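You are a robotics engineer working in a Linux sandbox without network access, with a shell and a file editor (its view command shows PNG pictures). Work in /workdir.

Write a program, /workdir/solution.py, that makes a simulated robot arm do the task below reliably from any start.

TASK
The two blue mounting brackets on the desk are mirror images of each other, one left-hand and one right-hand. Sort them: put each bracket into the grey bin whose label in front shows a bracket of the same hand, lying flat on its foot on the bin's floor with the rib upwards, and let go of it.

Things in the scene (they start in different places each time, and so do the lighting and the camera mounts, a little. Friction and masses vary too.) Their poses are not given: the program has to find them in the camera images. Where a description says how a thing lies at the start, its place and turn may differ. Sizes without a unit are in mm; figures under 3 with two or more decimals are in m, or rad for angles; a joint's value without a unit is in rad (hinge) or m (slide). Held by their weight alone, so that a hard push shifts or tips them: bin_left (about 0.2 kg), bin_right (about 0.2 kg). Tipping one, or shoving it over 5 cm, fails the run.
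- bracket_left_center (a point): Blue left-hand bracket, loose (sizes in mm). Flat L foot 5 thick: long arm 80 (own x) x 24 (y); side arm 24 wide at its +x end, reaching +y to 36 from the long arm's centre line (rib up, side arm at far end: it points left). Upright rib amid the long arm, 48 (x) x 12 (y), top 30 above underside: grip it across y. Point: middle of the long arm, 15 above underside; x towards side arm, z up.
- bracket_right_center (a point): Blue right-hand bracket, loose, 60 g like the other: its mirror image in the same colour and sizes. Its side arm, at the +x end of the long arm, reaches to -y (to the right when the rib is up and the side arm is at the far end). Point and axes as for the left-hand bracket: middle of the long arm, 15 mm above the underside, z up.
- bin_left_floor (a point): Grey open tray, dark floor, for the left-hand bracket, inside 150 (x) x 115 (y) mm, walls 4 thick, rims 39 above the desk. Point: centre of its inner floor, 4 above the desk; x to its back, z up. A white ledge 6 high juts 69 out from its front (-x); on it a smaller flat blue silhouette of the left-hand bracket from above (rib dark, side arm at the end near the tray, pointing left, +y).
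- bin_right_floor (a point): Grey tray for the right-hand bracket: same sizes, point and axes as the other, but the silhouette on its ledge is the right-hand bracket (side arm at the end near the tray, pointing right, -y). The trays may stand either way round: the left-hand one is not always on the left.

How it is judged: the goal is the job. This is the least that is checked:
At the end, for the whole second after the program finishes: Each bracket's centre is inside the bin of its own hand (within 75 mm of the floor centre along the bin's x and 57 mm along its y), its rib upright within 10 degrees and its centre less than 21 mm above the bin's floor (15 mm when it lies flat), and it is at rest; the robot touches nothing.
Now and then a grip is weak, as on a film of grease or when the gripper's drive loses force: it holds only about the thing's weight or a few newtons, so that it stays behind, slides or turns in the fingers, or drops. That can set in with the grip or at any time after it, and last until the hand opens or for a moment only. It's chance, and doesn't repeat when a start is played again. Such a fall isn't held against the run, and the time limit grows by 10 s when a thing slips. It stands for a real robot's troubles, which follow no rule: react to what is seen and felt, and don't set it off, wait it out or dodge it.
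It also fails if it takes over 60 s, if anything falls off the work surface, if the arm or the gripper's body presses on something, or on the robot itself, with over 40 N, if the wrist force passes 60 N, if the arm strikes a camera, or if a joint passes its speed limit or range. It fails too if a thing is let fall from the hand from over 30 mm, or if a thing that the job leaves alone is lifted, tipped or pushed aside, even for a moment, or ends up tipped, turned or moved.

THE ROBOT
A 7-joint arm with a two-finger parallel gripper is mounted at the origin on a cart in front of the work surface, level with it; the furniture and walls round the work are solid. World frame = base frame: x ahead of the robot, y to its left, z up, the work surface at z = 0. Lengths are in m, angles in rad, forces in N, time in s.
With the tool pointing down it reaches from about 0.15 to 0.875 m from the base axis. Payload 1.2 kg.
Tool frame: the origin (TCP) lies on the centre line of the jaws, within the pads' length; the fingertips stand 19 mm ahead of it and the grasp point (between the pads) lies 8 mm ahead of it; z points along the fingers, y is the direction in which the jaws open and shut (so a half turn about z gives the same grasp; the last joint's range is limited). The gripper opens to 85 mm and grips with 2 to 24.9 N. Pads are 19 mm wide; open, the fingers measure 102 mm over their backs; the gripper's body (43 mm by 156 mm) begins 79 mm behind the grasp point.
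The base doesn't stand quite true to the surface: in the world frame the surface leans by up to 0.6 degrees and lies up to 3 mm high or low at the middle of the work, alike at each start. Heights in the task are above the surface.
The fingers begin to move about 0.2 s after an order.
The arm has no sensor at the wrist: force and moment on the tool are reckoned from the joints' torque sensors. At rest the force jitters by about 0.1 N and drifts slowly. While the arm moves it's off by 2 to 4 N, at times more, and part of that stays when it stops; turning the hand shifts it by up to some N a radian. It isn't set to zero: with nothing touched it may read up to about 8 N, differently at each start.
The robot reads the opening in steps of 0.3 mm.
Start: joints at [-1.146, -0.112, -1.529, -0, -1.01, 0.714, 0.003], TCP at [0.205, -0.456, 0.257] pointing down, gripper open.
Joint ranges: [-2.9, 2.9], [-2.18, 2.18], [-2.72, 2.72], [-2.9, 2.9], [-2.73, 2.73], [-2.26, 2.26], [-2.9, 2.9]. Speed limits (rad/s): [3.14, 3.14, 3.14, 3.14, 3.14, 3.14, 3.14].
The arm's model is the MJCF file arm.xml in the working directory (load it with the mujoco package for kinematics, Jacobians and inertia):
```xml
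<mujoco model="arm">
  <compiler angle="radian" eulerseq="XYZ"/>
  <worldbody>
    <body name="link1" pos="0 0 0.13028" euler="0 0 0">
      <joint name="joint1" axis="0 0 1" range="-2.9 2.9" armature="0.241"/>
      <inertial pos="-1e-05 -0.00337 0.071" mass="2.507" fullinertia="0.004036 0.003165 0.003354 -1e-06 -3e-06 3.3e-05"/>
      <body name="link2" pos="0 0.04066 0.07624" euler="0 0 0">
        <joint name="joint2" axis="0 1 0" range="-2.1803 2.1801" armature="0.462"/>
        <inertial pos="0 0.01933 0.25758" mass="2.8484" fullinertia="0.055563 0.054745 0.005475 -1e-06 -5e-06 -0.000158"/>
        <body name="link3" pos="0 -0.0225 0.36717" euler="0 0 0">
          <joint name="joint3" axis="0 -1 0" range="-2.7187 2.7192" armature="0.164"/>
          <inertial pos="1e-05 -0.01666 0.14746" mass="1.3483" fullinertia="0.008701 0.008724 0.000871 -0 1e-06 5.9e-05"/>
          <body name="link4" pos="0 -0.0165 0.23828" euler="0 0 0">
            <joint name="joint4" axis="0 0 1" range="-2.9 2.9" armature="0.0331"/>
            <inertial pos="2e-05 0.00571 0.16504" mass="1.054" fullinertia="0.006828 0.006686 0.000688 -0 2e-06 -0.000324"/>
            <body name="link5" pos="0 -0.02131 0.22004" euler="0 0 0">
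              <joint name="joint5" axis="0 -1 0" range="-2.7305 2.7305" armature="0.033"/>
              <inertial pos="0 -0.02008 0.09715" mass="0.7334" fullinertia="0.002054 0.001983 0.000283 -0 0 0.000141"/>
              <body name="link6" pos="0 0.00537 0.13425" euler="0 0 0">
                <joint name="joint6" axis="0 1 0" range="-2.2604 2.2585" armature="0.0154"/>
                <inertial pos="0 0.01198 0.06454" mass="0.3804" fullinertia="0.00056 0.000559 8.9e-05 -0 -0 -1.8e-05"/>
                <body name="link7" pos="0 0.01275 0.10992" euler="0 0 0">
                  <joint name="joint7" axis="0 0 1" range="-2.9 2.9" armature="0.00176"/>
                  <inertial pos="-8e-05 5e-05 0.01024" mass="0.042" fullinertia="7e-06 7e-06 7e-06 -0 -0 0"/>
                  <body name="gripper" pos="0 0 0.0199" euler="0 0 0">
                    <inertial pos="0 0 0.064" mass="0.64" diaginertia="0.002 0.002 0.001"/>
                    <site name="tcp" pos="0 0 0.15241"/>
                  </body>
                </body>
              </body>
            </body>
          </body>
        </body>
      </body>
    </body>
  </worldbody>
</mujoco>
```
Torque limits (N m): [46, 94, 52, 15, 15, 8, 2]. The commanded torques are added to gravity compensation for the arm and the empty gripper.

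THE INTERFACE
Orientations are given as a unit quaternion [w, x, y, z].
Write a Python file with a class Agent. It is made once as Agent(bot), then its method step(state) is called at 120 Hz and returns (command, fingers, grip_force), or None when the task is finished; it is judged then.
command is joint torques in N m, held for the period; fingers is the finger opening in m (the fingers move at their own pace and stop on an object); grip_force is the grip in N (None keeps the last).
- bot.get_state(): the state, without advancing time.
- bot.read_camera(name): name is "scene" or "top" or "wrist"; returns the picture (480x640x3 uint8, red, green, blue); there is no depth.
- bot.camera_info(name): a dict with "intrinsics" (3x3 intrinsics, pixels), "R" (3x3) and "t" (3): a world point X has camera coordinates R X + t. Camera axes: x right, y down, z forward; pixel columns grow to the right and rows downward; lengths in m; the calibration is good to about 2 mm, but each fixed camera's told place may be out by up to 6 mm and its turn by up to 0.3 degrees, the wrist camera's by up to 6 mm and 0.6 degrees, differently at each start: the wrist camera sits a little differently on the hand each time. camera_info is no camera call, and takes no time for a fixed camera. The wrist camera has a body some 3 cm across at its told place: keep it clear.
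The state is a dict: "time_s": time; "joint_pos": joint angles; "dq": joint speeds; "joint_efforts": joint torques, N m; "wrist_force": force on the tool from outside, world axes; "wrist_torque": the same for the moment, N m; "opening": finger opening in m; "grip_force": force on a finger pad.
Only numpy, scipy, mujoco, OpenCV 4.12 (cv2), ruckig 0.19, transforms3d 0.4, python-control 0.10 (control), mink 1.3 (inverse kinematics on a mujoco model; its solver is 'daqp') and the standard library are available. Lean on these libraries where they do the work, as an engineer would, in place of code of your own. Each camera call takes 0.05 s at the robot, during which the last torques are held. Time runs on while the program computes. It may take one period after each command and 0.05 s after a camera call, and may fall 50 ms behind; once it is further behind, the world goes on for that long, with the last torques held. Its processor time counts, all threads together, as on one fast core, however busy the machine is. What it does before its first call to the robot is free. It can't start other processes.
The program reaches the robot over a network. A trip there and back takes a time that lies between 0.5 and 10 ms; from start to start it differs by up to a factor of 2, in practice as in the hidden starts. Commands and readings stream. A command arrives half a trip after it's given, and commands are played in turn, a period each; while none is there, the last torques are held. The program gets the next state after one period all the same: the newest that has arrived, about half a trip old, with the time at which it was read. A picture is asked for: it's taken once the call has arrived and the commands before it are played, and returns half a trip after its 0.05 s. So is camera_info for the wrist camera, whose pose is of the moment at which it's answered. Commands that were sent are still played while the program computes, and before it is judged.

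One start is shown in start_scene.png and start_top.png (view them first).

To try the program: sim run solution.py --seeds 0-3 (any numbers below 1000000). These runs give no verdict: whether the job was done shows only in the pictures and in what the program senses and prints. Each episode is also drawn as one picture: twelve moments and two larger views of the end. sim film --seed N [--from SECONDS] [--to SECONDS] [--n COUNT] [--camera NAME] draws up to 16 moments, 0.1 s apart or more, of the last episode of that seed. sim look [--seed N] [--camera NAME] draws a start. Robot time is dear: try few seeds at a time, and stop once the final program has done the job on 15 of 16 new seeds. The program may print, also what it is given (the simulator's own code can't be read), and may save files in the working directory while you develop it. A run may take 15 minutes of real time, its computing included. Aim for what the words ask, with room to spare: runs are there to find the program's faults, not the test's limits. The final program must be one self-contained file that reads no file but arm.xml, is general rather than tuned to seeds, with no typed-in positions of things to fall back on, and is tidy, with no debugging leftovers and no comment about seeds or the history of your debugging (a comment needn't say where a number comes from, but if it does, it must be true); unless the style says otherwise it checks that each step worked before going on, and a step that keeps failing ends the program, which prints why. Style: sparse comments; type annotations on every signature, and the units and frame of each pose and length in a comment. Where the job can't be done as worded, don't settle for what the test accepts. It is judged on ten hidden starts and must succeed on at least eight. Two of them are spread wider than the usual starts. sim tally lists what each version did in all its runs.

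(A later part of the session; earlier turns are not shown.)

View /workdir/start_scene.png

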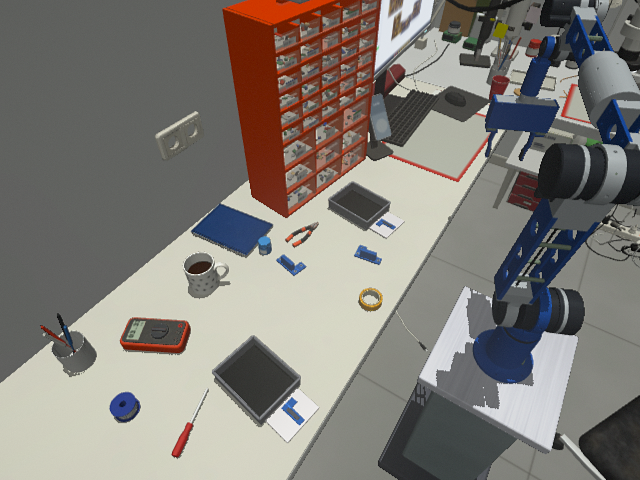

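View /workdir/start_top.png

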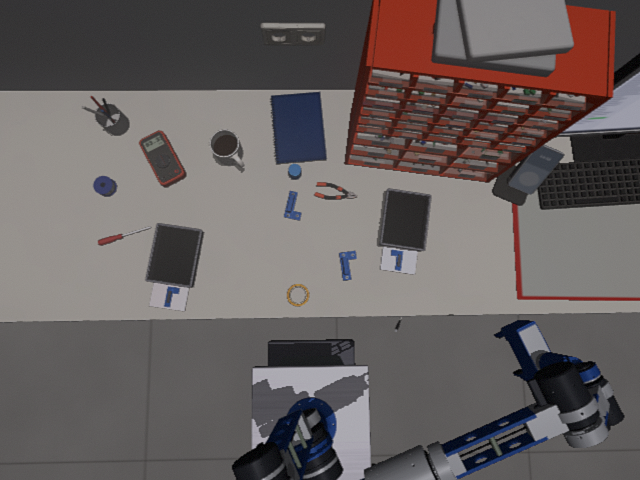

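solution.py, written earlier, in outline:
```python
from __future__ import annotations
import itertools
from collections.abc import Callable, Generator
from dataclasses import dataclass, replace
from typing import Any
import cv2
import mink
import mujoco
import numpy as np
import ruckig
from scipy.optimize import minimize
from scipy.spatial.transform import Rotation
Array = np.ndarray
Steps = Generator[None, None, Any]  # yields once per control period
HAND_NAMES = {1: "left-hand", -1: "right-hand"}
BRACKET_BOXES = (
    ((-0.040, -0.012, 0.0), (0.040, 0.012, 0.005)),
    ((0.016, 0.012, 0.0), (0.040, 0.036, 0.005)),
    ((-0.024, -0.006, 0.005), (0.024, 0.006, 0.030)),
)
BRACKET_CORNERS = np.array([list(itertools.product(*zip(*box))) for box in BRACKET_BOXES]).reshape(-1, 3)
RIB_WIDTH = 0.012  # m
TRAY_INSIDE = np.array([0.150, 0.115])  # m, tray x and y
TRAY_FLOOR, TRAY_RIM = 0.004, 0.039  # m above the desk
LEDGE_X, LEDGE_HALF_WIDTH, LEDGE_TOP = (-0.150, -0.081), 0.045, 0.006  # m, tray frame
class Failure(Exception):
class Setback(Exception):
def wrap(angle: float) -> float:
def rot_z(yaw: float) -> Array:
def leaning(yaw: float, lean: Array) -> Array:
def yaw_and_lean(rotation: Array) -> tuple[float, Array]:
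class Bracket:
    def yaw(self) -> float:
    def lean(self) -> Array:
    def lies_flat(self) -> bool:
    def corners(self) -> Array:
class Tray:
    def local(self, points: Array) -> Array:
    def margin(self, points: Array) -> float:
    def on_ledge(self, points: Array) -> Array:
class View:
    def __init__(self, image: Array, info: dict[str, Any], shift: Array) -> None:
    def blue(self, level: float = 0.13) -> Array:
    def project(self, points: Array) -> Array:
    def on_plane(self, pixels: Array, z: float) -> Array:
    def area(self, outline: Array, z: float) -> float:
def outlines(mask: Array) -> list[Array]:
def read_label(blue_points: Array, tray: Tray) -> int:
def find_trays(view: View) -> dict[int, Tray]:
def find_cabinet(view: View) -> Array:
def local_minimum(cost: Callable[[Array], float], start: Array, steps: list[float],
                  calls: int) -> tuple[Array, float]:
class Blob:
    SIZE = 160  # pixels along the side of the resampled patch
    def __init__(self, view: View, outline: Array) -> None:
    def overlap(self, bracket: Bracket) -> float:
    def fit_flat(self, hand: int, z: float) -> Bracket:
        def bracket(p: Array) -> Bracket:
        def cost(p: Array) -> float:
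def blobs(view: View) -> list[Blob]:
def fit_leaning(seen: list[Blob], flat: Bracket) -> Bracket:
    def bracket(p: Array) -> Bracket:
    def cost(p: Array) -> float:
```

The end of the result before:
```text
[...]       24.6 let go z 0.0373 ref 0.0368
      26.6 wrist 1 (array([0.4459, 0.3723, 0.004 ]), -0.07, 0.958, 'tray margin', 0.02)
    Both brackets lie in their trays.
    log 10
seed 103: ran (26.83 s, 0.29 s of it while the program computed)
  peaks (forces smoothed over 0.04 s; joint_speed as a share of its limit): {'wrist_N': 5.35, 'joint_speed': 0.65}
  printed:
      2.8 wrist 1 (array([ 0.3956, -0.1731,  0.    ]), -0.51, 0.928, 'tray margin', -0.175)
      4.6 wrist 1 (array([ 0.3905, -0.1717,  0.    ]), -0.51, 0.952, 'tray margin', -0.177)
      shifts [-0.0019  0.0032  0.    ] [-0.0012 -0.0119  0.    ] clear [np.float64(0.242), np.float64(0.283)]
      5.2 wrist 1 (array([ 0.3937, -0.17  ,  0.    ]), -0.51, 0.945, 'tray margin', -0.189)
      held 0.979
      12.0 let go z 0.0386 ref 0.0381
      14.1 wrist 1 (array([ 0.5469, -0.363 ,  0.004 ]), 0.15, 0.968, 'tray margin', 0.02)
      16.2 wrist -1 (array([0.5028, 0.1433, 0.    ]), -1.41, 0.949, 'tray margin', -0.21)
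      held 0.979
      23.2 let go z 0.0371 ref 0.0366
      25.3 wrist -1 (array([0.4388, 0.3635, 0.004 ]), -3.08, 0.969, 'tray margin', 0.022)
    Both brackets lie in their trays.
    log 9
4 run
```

```bash
cd /workdir; sed -n '278,425p' solution.py; sed -n '/# Moving/,$p' solution.py
```

```text


DT = 1 / 120  # s
POINTING_DOWN = np.diag([-1.0, 1.0, -1.0])  # tool frame to world at yaw 0: the camera is on the world's +x side


def tool_rotation(pose: Array) -> Array:
    """Tool frame to world, for a pose [x, y, z (m, TCP), yaw, lean about x, lean about y (rad)], world."""
    return leaning(pose[3], pose[4:]) @ POINTING_DOWN


class Arm:
    """Follows straight tool paths with computed torques. Poses are as for `tool_rotation`."""

    STIFFNESS = np.array([400.0, 400, 400, 500, 500, 600, 900])  # 1/s^2
    DAMPING = np.array([30.0, 30, 30, 30, 30, 32, 36])  # 1/s
    BLEND_RATE = np.array([3.0, 8, 8, 4, 8, 8, 8])  # 1/s
    INTEGRAL_RATE = 3.0  # 1/s
    INTEGRAL_LIMIT = np.array([2.5, 6, 5, 1.2, 1.2, 0.8, 0.2])  # N m
    DRY_FRICTION = np.array([0.7, 2.8, 2.1, 0.15, 0.24, 0.15, 0.028])  # N m
    VISCOUS_FRICTION = np.array([1.0, 1.0, 1.2, 0.5, 0.6, 0.55, 0.2])  # N m s/rad
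    TORQUE_LIMIT = np.array([46.0, 94, 52, 15, 15, 8, 2])  # N m

    def __init__(self) -> None:
        self.model = mujoco.MjModel.from_xml_path("arm.xml")
        self.model.opt.gravity[:] = 0  # the robot compensates it
        self.data = mujoco.MjData(self.model)
        self.reference = mink.Configuration(self.model)
        self.tool_task = mink.FrameTask("tcp", "site", position_cost=1.0, orientation_cost=0.3)
        self.posture_task = mink.PostureTask(self.model, cost=np.array([0, 0, 0, 1, 1, 0, 0]) * 0.002, gain=0.02)
        self.limits = [mink.ConfigurationLimit(self.model, min_distance_from_limits=0.08)]
        self.integral = np.zeros(7)  # N m
        self.dq_ref = np.zeros(7)  # rad/s
        self.force = np.zeros(3)  # N, world, smoothed
        self.fingers = 0.085  # m, ordered opening

    def start(self, state: dict[str, Any]) -> None:
        self.q_motor = np.array(state["joint_pos"])  # rad
        self.sense(state)
        self.reference.update(state["joint_pos"])
        self.posture_task.set_target(np.array(state["joint_pos"]))
        self.force = np.array(state["wrist_force"])
        yaw, lean = yaw_and_lean(self.rotation @ POINTING_DOWN)
        self.pose = np.array([*self.position, yaw, *lean])  # m and rad, world: the pose being followed

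    def sense(self, state: dict[str, Any]) -> None:
        self.state = state
        self.data.qpos[:], self.data.qvel[:] = state["joint_pos"], state["dq"]
        mujoco.mj_forward(self.model, self.data)
        self.position = self.data.site_xpos[0].copy()  # m, world: measured TCP
        self.rotation = self.data.site_xmat[0].reshape(3, 3).copy()  # tool frame to world
        self.force += 0.25 * (state["wrist_force"] - self.force)
        # The angles include the gears' backlash, the speeds don't: blending them keeps the loop from rattling in it.
        self.q_motor += DT * self.data.qvel
        self.q_motor += DT * self.BLEND_RATE * (self.data.qpos - self.q_motor)

    def torques(self) -> Array:
        self.tool_task.set_target(
            mink.SE3.from_rotation_and_translation(mink.SO3.from_matrix(tool_rotation(self.pose)), self.pose[:3]))
        dq = mink.solve_ik(self.reference, [self.tool_task, self.posture_task], DT, "daqp", 1e-6, limits=self.limits)
        dq /= max(1.0, np.abs(dq).max() / 2.4)
        ddq = np.clip((dq - self.dq_ref) / DT, -15, 15)
        error = self.reference.q - self.q_motor
        self.reference.integrate_inplace(dq, DT)
        self.dq_ref = dq

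        spring, rest = np.zeros(7), np.zeros(7)
        mujoco.mj_mulM(self.model, self.data, spring, self.STIFFNESS * error)
        mujoco.mj_mulM(self.model, self.data, rest, ddq + self.DAMPING * (dq - self.data.qvel))
        self.integral += self.INTEGRAL_RATE * DT * spring
        self.integral = np.clip(self.integral, -self.INTEGRAL_LIMIT, self.INTEGRAL_LIMIT)
        friction = self.DRY_FRICTION * np.tanh(dq / 0.015) + self.VISCOUS_FRICTION * dq
        total = spring + rest + self.integral + friction + self.data.qfrc_bias
        return np.clip(total, -self.TORQUE_LIMIT, self.TORQUE_LIMIT)

    def wait(self, seconds: float) -> Steps:
        for _ in range(round(seconds / DT)):
            yield

    def move(self, goal: Array, speed: float = 0.35, until: Callable[[], bool] = lambda: False) -> Steps:
        """Goes to the pose at up to `speed` (m/s). Brakes and returns True as soon as `until` holds."""
        plan = ruckig.InputParameter(6)
        plan.current_position, plan.target_position = self.pose, goal
        plan.max_velocity = [speed] * 3 + [1.5, 0.8, 0.8]  # m/s and rad/s
        plan.max_acceleration = [0.9] * 3 + [4.0, 2.0, 2.0]
        plan.max_jerk = [6.0] * 3 + [25.0, 12.0, 12.0]
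        plan.synchronization = ruckig.Synchronization.Phase
        generator, output = ruckig.Ruckig(6, DT), ruckig.OutputParameter(6)
        stopped = False
        while True:
            if not stopped and until():
                stopped = True
                plan.control_interface = ruckig.ControlInterface.Velocity
                plan.synchronization = ruckig.Synchronization.No
                plan.max_acceleration = [2 * a for a in plan.max_acceleration]
                plan.max_jerk = [4 * j for j in plan.max_jerk]
            result = generator.update(plan, output)
            self.pose = np.array(output.new_position)
            output.pass_to_input(plan)
            yield
            if result != ruckig.Result.Working:
                return stopped

    def wait_until(self, done: Callable[[], bool], timeout: float) -> Steps:
        """Returns whether `done` came to hold in time."""
        for _ in range(round(timeout / DT)):
            yield
            if done():
                return True
        return False

    def settle(self, tolerance: float = 0.002) -> Steps:
        """Gives the TCP a moment to come to rest within `tolerance` (m) of its pose."""
        yield from self.wait(0.1)
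        yield from self.wait_until(
            lambda: np.linalg.norm(self.position - self.pose[:3]) < tolerance and np.abs(self.data.qvel).max() < 0.02,
            0.6)

    def feel_down(self, goal: Array, speed: float, push: float, until: Callable[[], bool] = lambda: False) -> Steps:
        """Like `move`, but also stops when the tool is pushed up by `push` (N), and then eases off."""
        baseline = self.force[2]
        stopped = yield from self.move(goal, speed, lambda: self.force[2] - baseline > push or until())
        if stopped:
            yield from self.move(self.at_height(max(self.pose[2], self.position[2] - 0.0005)))
        return stopped

    def at_height(self, z: float) -> Array:
        """The present pose with the TCP at the height z (m, world)."""
        return np.array([*self.pose[:2], z, *self.pose[3:]])


GRIP_POINT = np.array([0.003, 0.0, 0.034])  # m, bracket frame: the TCP, over the centre of mass
FINGERTIP = 0.019  # m, tool z
VIEW_HEIGHT = 0.16  # m, TCP above the desk
VIEW_SETBACK = 0.02  # m, TCP short of the thing looked at, which then shows clear of the fingers
CARRY_HEIGHT = 0.103  # m, TCP above the desk: the foot passes 0.03 over the rims
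PLACE_POINT = np.array([-0.013, 0.0, TRAY_FLOOR + GRIP_POINT[2]])  # m, tray frame: TCP; keeps the camera over the tray
OPEN, AJAR = 0.085, 0.032  # m, finger openings
GRIP_FORCE = 22.0  # N
# The wrist camera and the corners of the gripper's body as circles (x, y, radius); m, world axes at yaw 0.
HAND_OUTLINE = np.array([[0.070, -0.024, 0.021], [0.0, 0.070, 0.023], [0.0, -0.070, 0.023]])
TURNING_ROOM = 0.105  # m, level, from the TCP: the hand's outline at any yaw, and some to spare
WRIST_TURN = 2.65  # rad, greatest yaw away from the arm's own direction
MATCH_TOP, MATCH_WRIST = 0.72, 0.82  # least silhouette overlaps
MAX_LEAN, MAX_HAND_LEAN = 0.9, 0.45  # rad: of a bracket that can still be picked, and of the hand
MAX_RELEASE_HEIGHT = 0.025  # m above where the bracket should touch down
ATTEMPTS = 4

    # Moving

    def room(self, point: Array) -> float:
        """Level distance (m) from the world point to the cabinet."""
        return -cv2.pointPolygonTest(self.cabinet, (point[0], point[1]), True)

    def clearance(self, point: Array, yaw: float) -> float:
        """Level distance (m) from the hand, pointing down over the world point, to the cabinet."""
        centres = point[:2] + HAND_OUTLINE[:, :2] @ rot_z(yaw)[:2, :2].T
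        return min(self.room(centre) - radius for centre, radius in zip(centres, HAND_OUTLINE[:, 2]))

    def choose_yaw(self, point: Array, axis: float) -> float:
        """Of the two hand yaws along `axis` (rad, world), the one that is clear of the cabinet and turns less."""
        outward = azimuth(point)
        yaws = [outward + turn for turn in (wrap(axis - outward), wrap(axis + np.pi - outward))
                if abs(turn) < WRIST_TURN]
        return max(yaws, key=lambda yaw: (min(self.clearance(point, yaw), 0.012), -abs(yaw - outward)))

    def hover(self, point: Array, yaw: float) -> Steps:
        """Brings the open hand to where its camera sees the world point (m), or as near as the cabinet allows."""
        point = point - rot_z(yaw) @ [VIEW_SETBACK, 0.0, 0.0]
        inward = -rot_z(azimuth(point))[:, 0]
        while self.room(point) < TURNING_ROOM:
            point = point + 0.005 * inward
        self.arm.fingers = OPEN
        yield from self.arm.wait(0.05)
        yield from self.arm.move(np.array([*point[:2], VIEW_HEIGHT, yaw, 0.0, 0.0]))
        yield from self.arm.wait_until(lambda: self.arm.state["opening"] > OPEN - 0.003, 1.0)
        yield from self.arm.settle(0.004)

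    def dropped(self) -> bool:
        return self.arm.state["opening"] < RIB_WIDTH - 0.004

    def grip_is_weak(self) -> bool:
        return self.dropped() or self.arm.state["grip_force"] < 0.7 * GRIP_FORCE

    def pick(self, bracket: Bracket) -> Steps:
        """Grips the rib and lifts the bracket; puts it back if the grip does not hold."""
        arm = self.arm
        point = bracket.position + bracket.rotation @ GRIP_POINT  # m, world
        yaw = self.choose_yaw(point, bracket.yaw)
        if self.clearance(point, yaw) < 0:
            raise Failure(f"the {HAND_NAMES[bracket.hand]} bracket is too near the cabinet for the hand")
        lean = bracket.lean / max(1.0, np.linalg.norm(bracket.lean) / MAX_HAND_LEAN)
        grip = np.array([*point, yaw, *lean])  # m and rad, world
        above = grip + np.r_[0.03 * leaning(yaw, lean)[:, 2], np.zeros(3)]  # 0.03 m back along the fingers

        arm.fingers = AJAR
        yield from arm.wait(0.05)
        if abs(yaw - arm.pose[3]) > 0.2 or np.linalg.norm((above - arm.pose)[:2]) > 0.035:
            yield from arm.move(np.array([*above[:2], VIEW_HEIGHT, *above[3:]]))
        yield from arm.move(above, 0.25)
        yield from arm.wait_until(lambda: arm.state["opening"] < AJAR + 0.002, 1.0)
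        yield from arm.settle()
        if (yield from arm.feel_down(grip, 0.05, 5.0)) and arm.position[2] > grip[2] + 0.006:
            raise Setback("the fingers met something on the way down")

        arm.fingers = 0.0
        yield from arm.wait_until(lambda: arm.state["opening"] < RIB_WIDTH + 0.002, 1.0)
        yield from arm.wait(0.15)
        if abs(arm.state["opening"] - RIB_WIDTH) > 0.003:
            yield from self.let_go()
            raise Setback("the fingers did not close on the rib")

        before = self.wrist_view()
        gripped_at = arm.pose[2]  # m, world z
        yield from arm.wait(0.05)
        slipped = yield from arm.move(arm.at_height(max(CARRY_HEIGHT, gripped_at + 0.05)), 0.15, self.grip_is_weak)
        if not slipped:
            yield from arm.wait(0.05)
            slipped = held_overlap(before, self.wrist_view(), bracket) < 0.88 or self.grip_is_weak()
        if slipped:
            yield from self.set_down(gripped_at)
            raise Setback("the grip gave way on lifting")

    def carry(self, hand: int) -> Steps:
        arm, tray = self.arm, self.trays[hand]
        over = tray.centre + rot_z(tray.yaw) @ PLACE_POINT  # m, world
        goals = [np.array([*over[:2], CARRY_HEIGHT, tray.yaw, 0.0, 0.0])]
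        # The tall clutter stands at the back of the desk: leave it behind before turning.
        if arm.pose[0] > tray.centre[0] + 0.06 or self.room(arm.pose) < TURNING_ROOM:
            goals.insert(0, arm.pose - [0.05, 0.0, 0.0, 0.0, 0.0, 0.0])  # m, world x
        for goal in goals:
            lost = yield from arm.move(goal, 0.3, self.dropped)
            self.brackets[hand] = Bracket(hand, np.array([*arm.pose[:2], 0.0]), rot_z(arm.pose[3]))
            if lost:
                raise Setback("it fell on the way")
        yield from arm.settle(0.004)

    def set_down(self, z: float) -> Steps:
        """Lowers the held bracket until it rests, expected with the TCP at the height z (m, world), and lets go."""
        arm = self.arm
        for _ in range(3):
            yield from arm.wait(0.1)
            near = arm.at_height(min(arm.pose[2], z + 0.012))
            if not (yield from arm.feel_down(near, 0.1, 8.0, self.dropped)):
                yield from arm.wait(0.1)
                yield from arm.feel_down(arm.at_height(z - 0.009), 0.025, 4.0, self.dropped)
            if self.dropped():
                raise Setback("it fell from the fingers")
            if arm.position[2] < z + MAX_RELEASE_HEIGHT:
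                yield from self.let_go()
                return
            yield from arm.move(arm.at_height(arm.pose[2] + 0.005))
        raise Failure("the bracket keeps meeting something too high up to be let go")

    def let_go(self) -> Steps:
        self.arm.fingers = AJAR
        if not (yield from self.arm.wait_until(lambda: self.arm.state["opening"] > AJAR - 0.004, 1.5)):
            raise Failure("the fingers do not open")

    def withdraw(self) -> Steps:
        """Rises to the viewing height, first backing 0.03 m along the fingers if the hand leans."""
        arm = self.arm
        if np.linalg.norm(arm.pose[4:]) > 0.05:
            yield from arm.move(arm.pose + np.r_[-0.03 * arm.rotation[:, 2], np.zeros(3)], 0.1)
        yield from arm.move(arm.at_height(VIEW_HEIGHT), 0.25)
```

```bash
cd /workdir; cat > dev/fuzz.py <<'E'
import sys; sys.path.insert(0,'.')
from solution import *
g=np.random.default_rng(0); a=Arm(); q0=np.array([-1.146,-0.112,-1.529,0,-1.01,0.714,0.003])
st={'joint_pos':q0,'dq':np.zeros(7),'wrist_force':np.zeros(3)}; a.start(st); bad=0; home=a.pose.copy()
for k in range(15000):
    goal=a.pose.copy(); m=g.random(6)<.5; goal[m]+=(g.normal(size=6)*10.**g.choice([-17,-15,-12,-9,-6,-4,-3,-2,-1,-1,-1],6))[m]
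    if g.random()<.3: goal[4:]=0
    n=[0]; stop=g.integers(0,120)
    def u(): n[0]+=1; return n[0]>stop
    try:
        for i,_ in enumerate(a.move(goal,g.choice([.025,.05,.1,.3]),u)): assert i<3000
    except Exception as e: bad+=1; print(str(e)[:300]) if bad<3 else 0
print('bad',bad); a.pose=home; W=0; Q=[]; V=0
for k in range(120):
    p=np.array([g.uniform(.3,.72),g.uniform(-.5,.5),g.uniform(.03,.16)]); 
    if np.hypot(*p[:2])>.78: continue
    for _ in a.move(np.array([*p,azimuth(p)+g.uniform(-1.6,1.6),0,0])):
        a.torques(); a.sense({**st,'joint_pos':a.reference.q,'dq':a.dq_ref}); W=max(W,np.linalg.norm(a.position-a.pose[:3])); Q.append(a.reference.q); V=max(V,abs(a.dq_ref).max())
print(W,V,np.min(Q,0).round(2),np.max(Q,0).round(2))
E
python dev/fuzz.py
```

```text
bad 0
3.6502828709120515e-05 2.092890080527317 [-1.15 -0.87 -2.25 -0.   -1.09  0.28 -1.54] [ 0.96  0.7  -0.87  0.   -0.94  0.74  1.6 ]
```

```bash
cd /workdir; sim run solution.py --seeds 200-203 | grep -v printed; sim run solution.py --seeds 204-207 | grep -v printed
cat > dev/ends.py <<'E'
import sys,glob,cv2,numpy as np
I=[]
for s in sys.argv[1:]:
    im=cv2.imread(sorted(glob.glob(f'pics/film_*_{s}.png'))[-1]); w=cv2.resize(im[675:,60:480],(336,360)); t=cv2.resize(im[800:1000,700:1080],(684,360),interpolation=cv2.INTER_CUBIC)
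    I.append(cv2.putText(np.hstack([w,t]),s,(345,25),0,.8,(0,0,255),2))
cv2.imwrite('m.png',np.vstack([np.hstack(I[i:i+2]) for i in range(0,len(I),2)]))
E
python dev/ends.py $(seq 200 207)
```

View /workdir/m.png

```text
seed 200: ran (27.22 s, 0.23 s of it while the program computed)
  peaks (forces smoothed over 0.04 s; joint_speed as a share of its limit): {'wrist_N': 5.61, 'joint_speed': 0.63}
    Both brackets lie in their trays.
seed 201: ran (25.74 s, 0.18 s of it while the program computed)
  peaks (forces smoothed over 0.04 s; joint_speed as a share of its limit): {'wrist_N': 4.6, 'joint_speed': 0.53}
    Both brackets lie in their trays.
seed 202: ran (25.22 s, 0.2 s of it while the program computed)
  peaks (forces smoothed over 0.04 s; joint_speed as a share of its limit): {'wrist_N': 5.0, 'joint_speed': 0.52}
    Both brackets lie in their trays.
seed 203: ran (27.41 s, 0.23 s of it while the program computed)
  peaks (forces smoothed over 0.04 s; joint_speed as a share of its limit): {'wrist_N': 5.56, 'joint_speed': 0.52}
    Both brackets lie in their trays.
seed 200 drawn, picture: /workdir/pics/film_18_200.png
seed 201 drawn, picture: /workdir/pics/film_18_201.png
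seed 202 drawn, picture: /workdir/pics/film_18_202.png
seed 203 drawn, picture: /workdir/pics/film_18_203.png
4 run
seed 204: ran (27.44 s, 0.22 s of it while the program computed)
  peaks (forces smoothed over 0.04 s; joint_speed as a share of its limit): {'wrist_N': 6.18, 'joint_speed': 0.53}
    Both brackets lie in their trays.
seed 205: ran (25.82 s, 0.23 s of it while the program computed)
  peaks (forces smoothed over 0.04 s; joint_speed as a share of its limit): {'wrist_N': 4.95, 'joint_speed': 0.51}
    Both brackets lie in their trays.
seed 206: ran (26.16 s, 0.2 s of it while the program computed)
  peaks (forces smoothed over 0.04 s; joint_speed as a share of its limit): {'wrist_N': 5.25, 'joint_speed': 0.52}
    Both brackets lie in their trays.
seed 207: ran (25.9 s, 0.19 s of it while the program computed)
  peaks (forces smoothed over 0.04 s; joint_speed as a share of its limit): {'wrist_N': 5.82, 'joint_speed': 0.6}
    Both brackets lie in their trays.
seed 204 drawn, picture: /workdir/pics/film_22_204.png
seed 205 drawn, picture: /workdir/pics/film_22_205.png
seed 206 drawn, picture: /workdir/pics/film_22_206.png
seed 207 drawn, picture: /workdir/pics/film_22_207.png
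4 run
```

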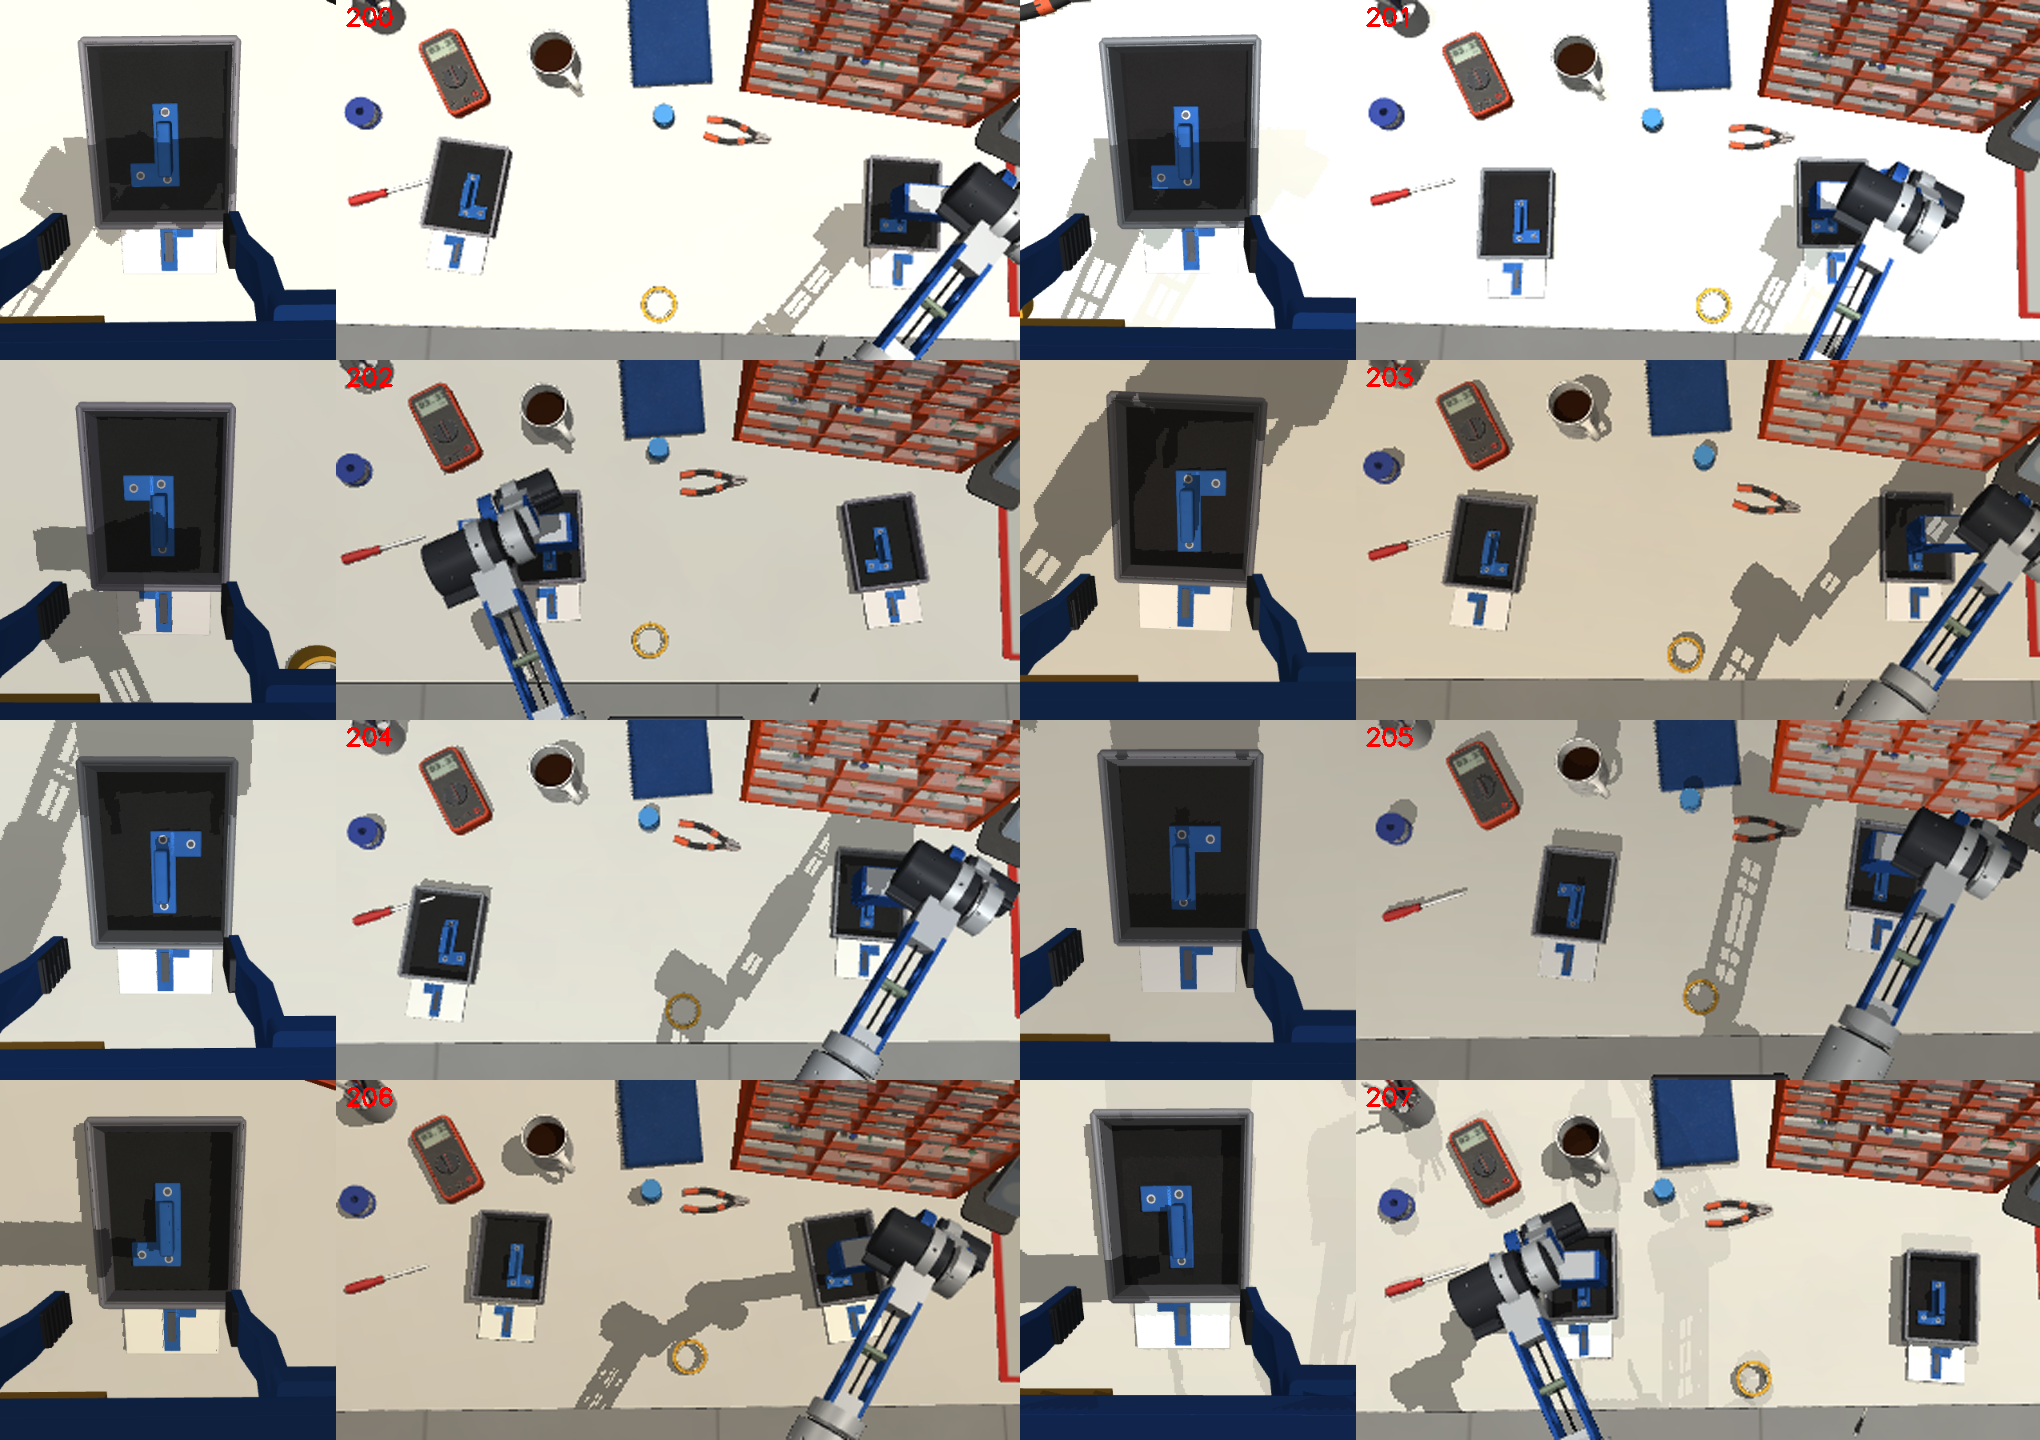

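```bash
cd /workdir; sim run solution.py --seeds 208-211 | grep -v -e printed -e drawn; sim run solution.py --seeds 212-215 | grep -v -e printed -e drawn; python dev/ends.py $(seq 208 215); sim tally
```

View /workdir/m.png

```text
seed 208: ran (26.67 s, 0.23 s of it while the program computed)
  peaks (forces smoothed over 0.04 s; joint_speed as a share of its limit): {'wrist_N': 5.69, 'joint_speed': 0.59}
    Both brackets lie in their trays.
seed 209: ran (26.31 s, 0.2 s of it while the program computed)
  peaks (forces smoothed over 0.04 s; joint_speed as a share of its limit): {'wrist_N': 4.53, 'joint_speed': 0.52}
    Both brackets lie in their trays.
seed 210: ran (27.17 s, 0.24 s of it while the program computed)
  peaks (forces smoothed over 0.04 s; joint_speed as a share of its limit): {'wrist_N': 5.47, 'joint_speed': 0.63}
    Both brackets lie in their trays.
seed 211: ran (25.64 s, 0.21 s of it while the program computed)
  peaks (forces smoothed over 0.04 s; joint_speed as a share of its limit): {'wrist_N': 6.14, 'joint_speed': 0.61}
    Both brackets lie in their trays.
4 run
seed 212: ran (24.82 s, 0.22 s of it while the program computed)
  peaks (forces smoothed over 0.04 s; joint_speed as a share of its limit): {'wrist_N': 5.85, 'joint_speed': 0.52}
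    Both brackets lie in their trays.
seed 213: ran (26.55 s, 0.18 s of it while the program computed)
  peaks (forces smoothed over 0.04 s; joint_speed as a share of its limit): {'wrist_N': 5.43, 'joint_speed': 0.57}
    Both brackets lie in their trays.
seed 214: ran (27.02 s, 0.19 s of it while the program computed)
  peaks (forces smoothed over 0.04 s; joint_speed as a share of its limit): {'wrist_N': 4.54, 'joint_speed': 0.52}
    Both brackets lie in their trays.
seed 215: ran (25.91 s, 0.18 s of it while the program computed)
  peaks (forces smoothed over 0.04 s; joint_speed as a share of its limit): {'wrist_N': 5.28, 'joint_speed': 0.53}
    Both brackets lie in their trays.
4 run
version 1, probe.py: 1 runs, on seeds 1; peak wrist force 1 N, highest fall 0 mm, largest shift of a thing to be left alone 0 mm
version 2, trial.py: 1 runs, on seeds 1; peak wrist force 15 N, highest fall 0 mm, largest shift of a thing to be left alone 0 mm
version 3, trial.py: 1 runs, on seeds 3; peak wrist force 4 N, highest fall 0 mm, largest shift of a thing to be left alone 0 mm
version 4, trial_drop.py: 1 runs, on seeds 17; peak wrist force 2 N, highest fall 28 mm, largest shift of a thing to be left alone 0 mm
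version 5, trial.py: 4 runs, on seeds 9,11,19-20; peak wrist force 5 N, highest fall 0 mm, largest shift of a thing to be left alone 0 mm
version 6, trial_drop.py: 2 runs, on seeds 21,28; peak wrist force 4 N, highest fall 44 mm, largest shift of a thing to be left alone 0 mm
version 7, trial.py: 4 runs, on seeds 100-103; peak wrist force 7 N, highest fall 0 mm, largest shift of a thing to be left alone 0 mm
version 8, solution.py as it stands: 16 runs, on seeds 200-215; peak wrist force 6 N, highest fall 0 mm, largest shift of a thing to be left alone 0 mm
```

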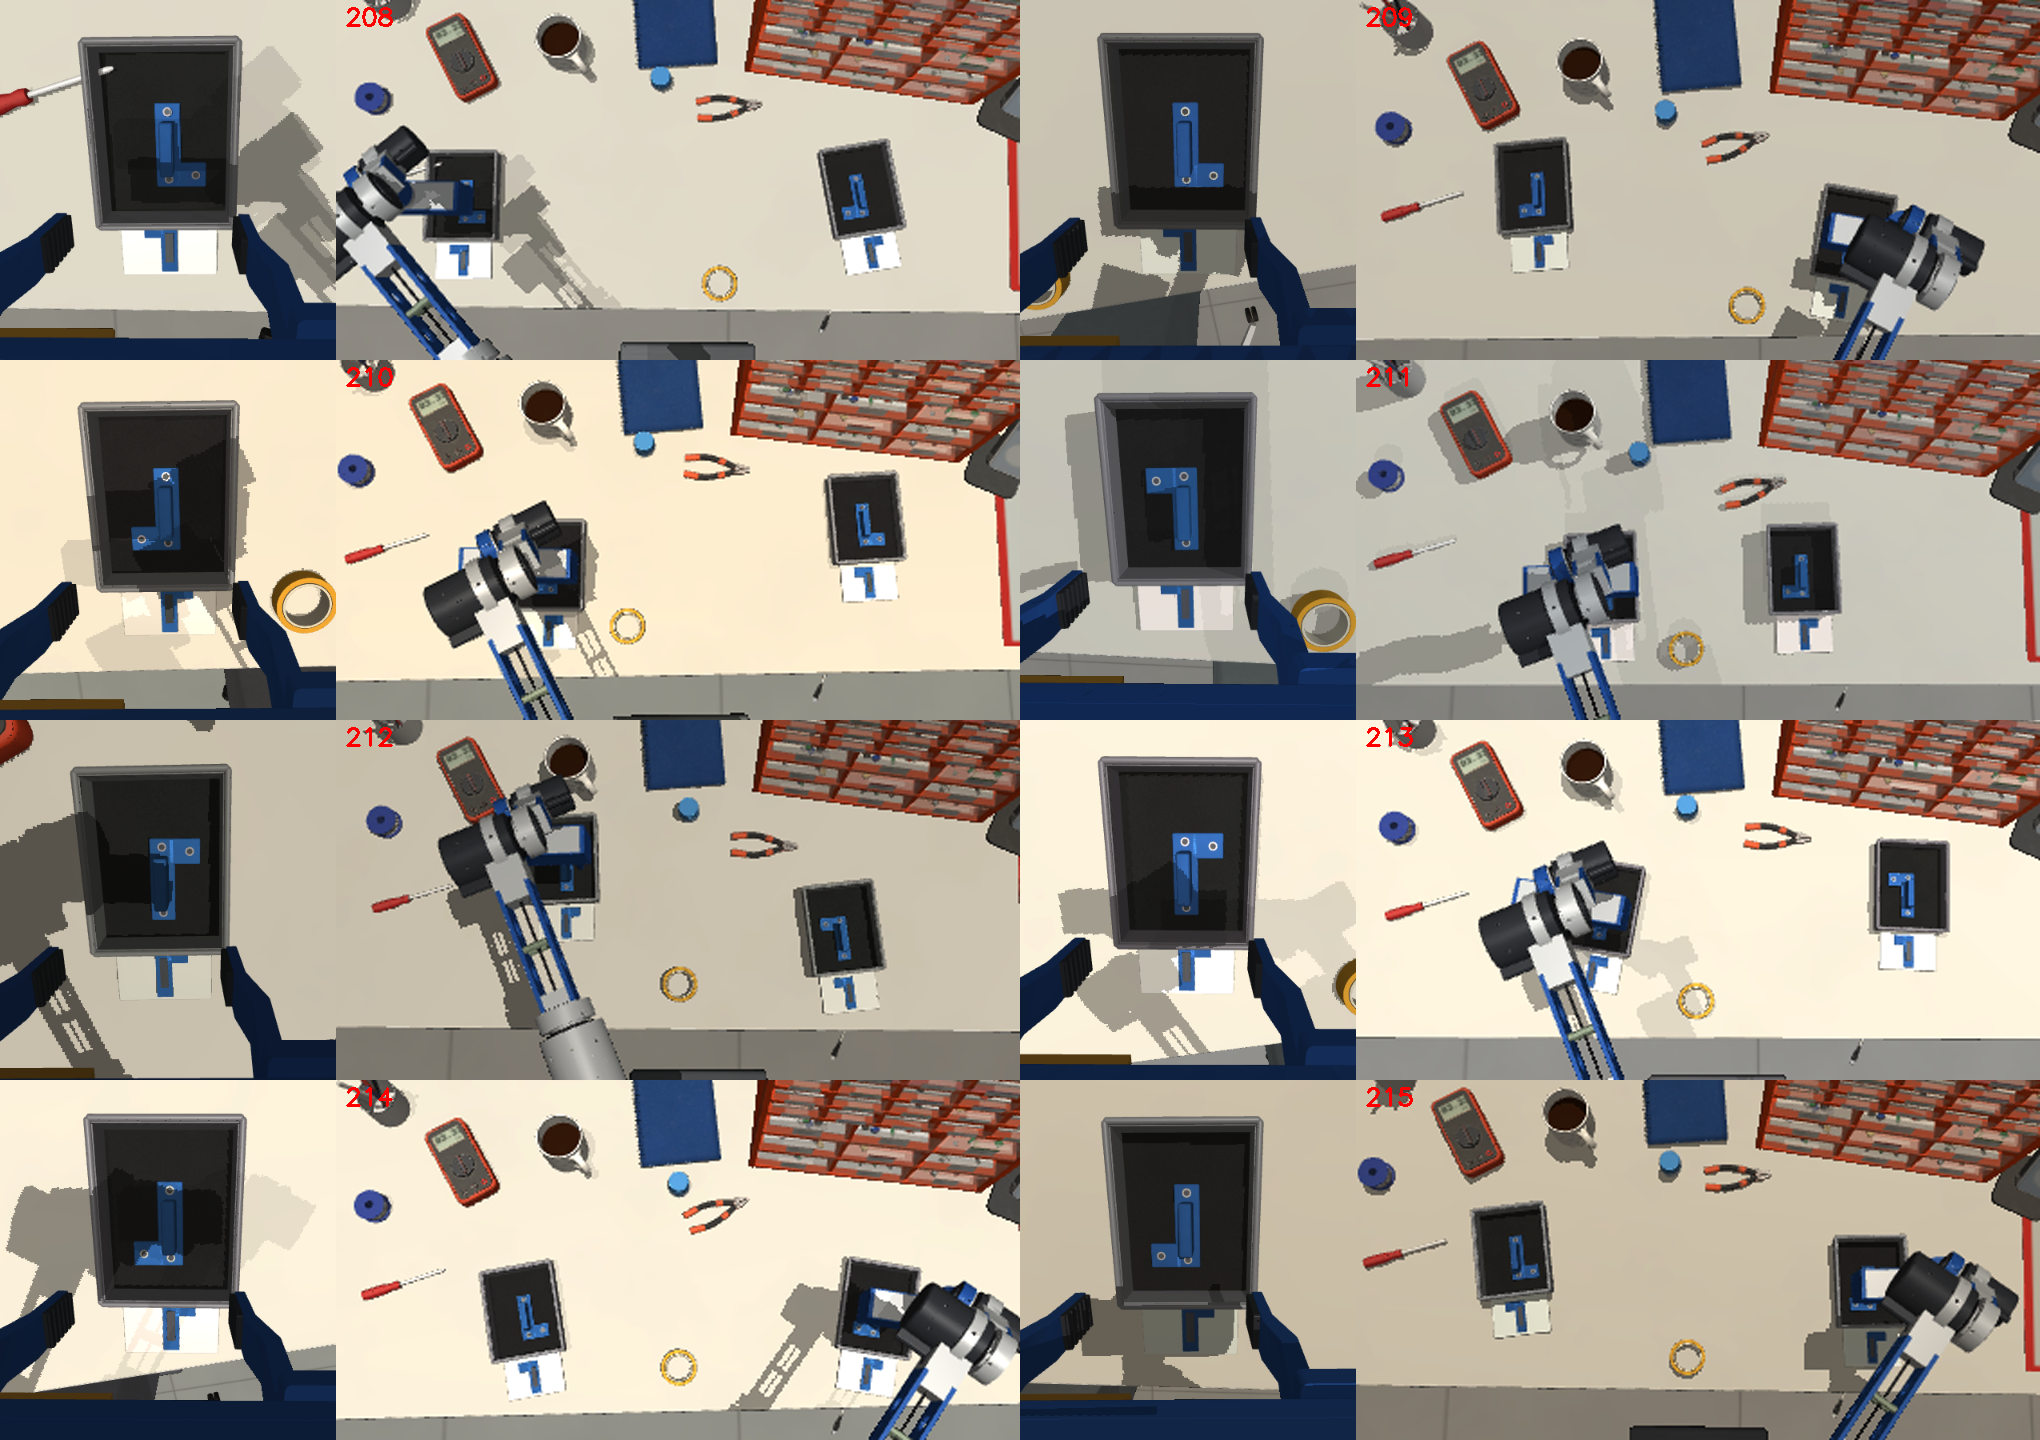

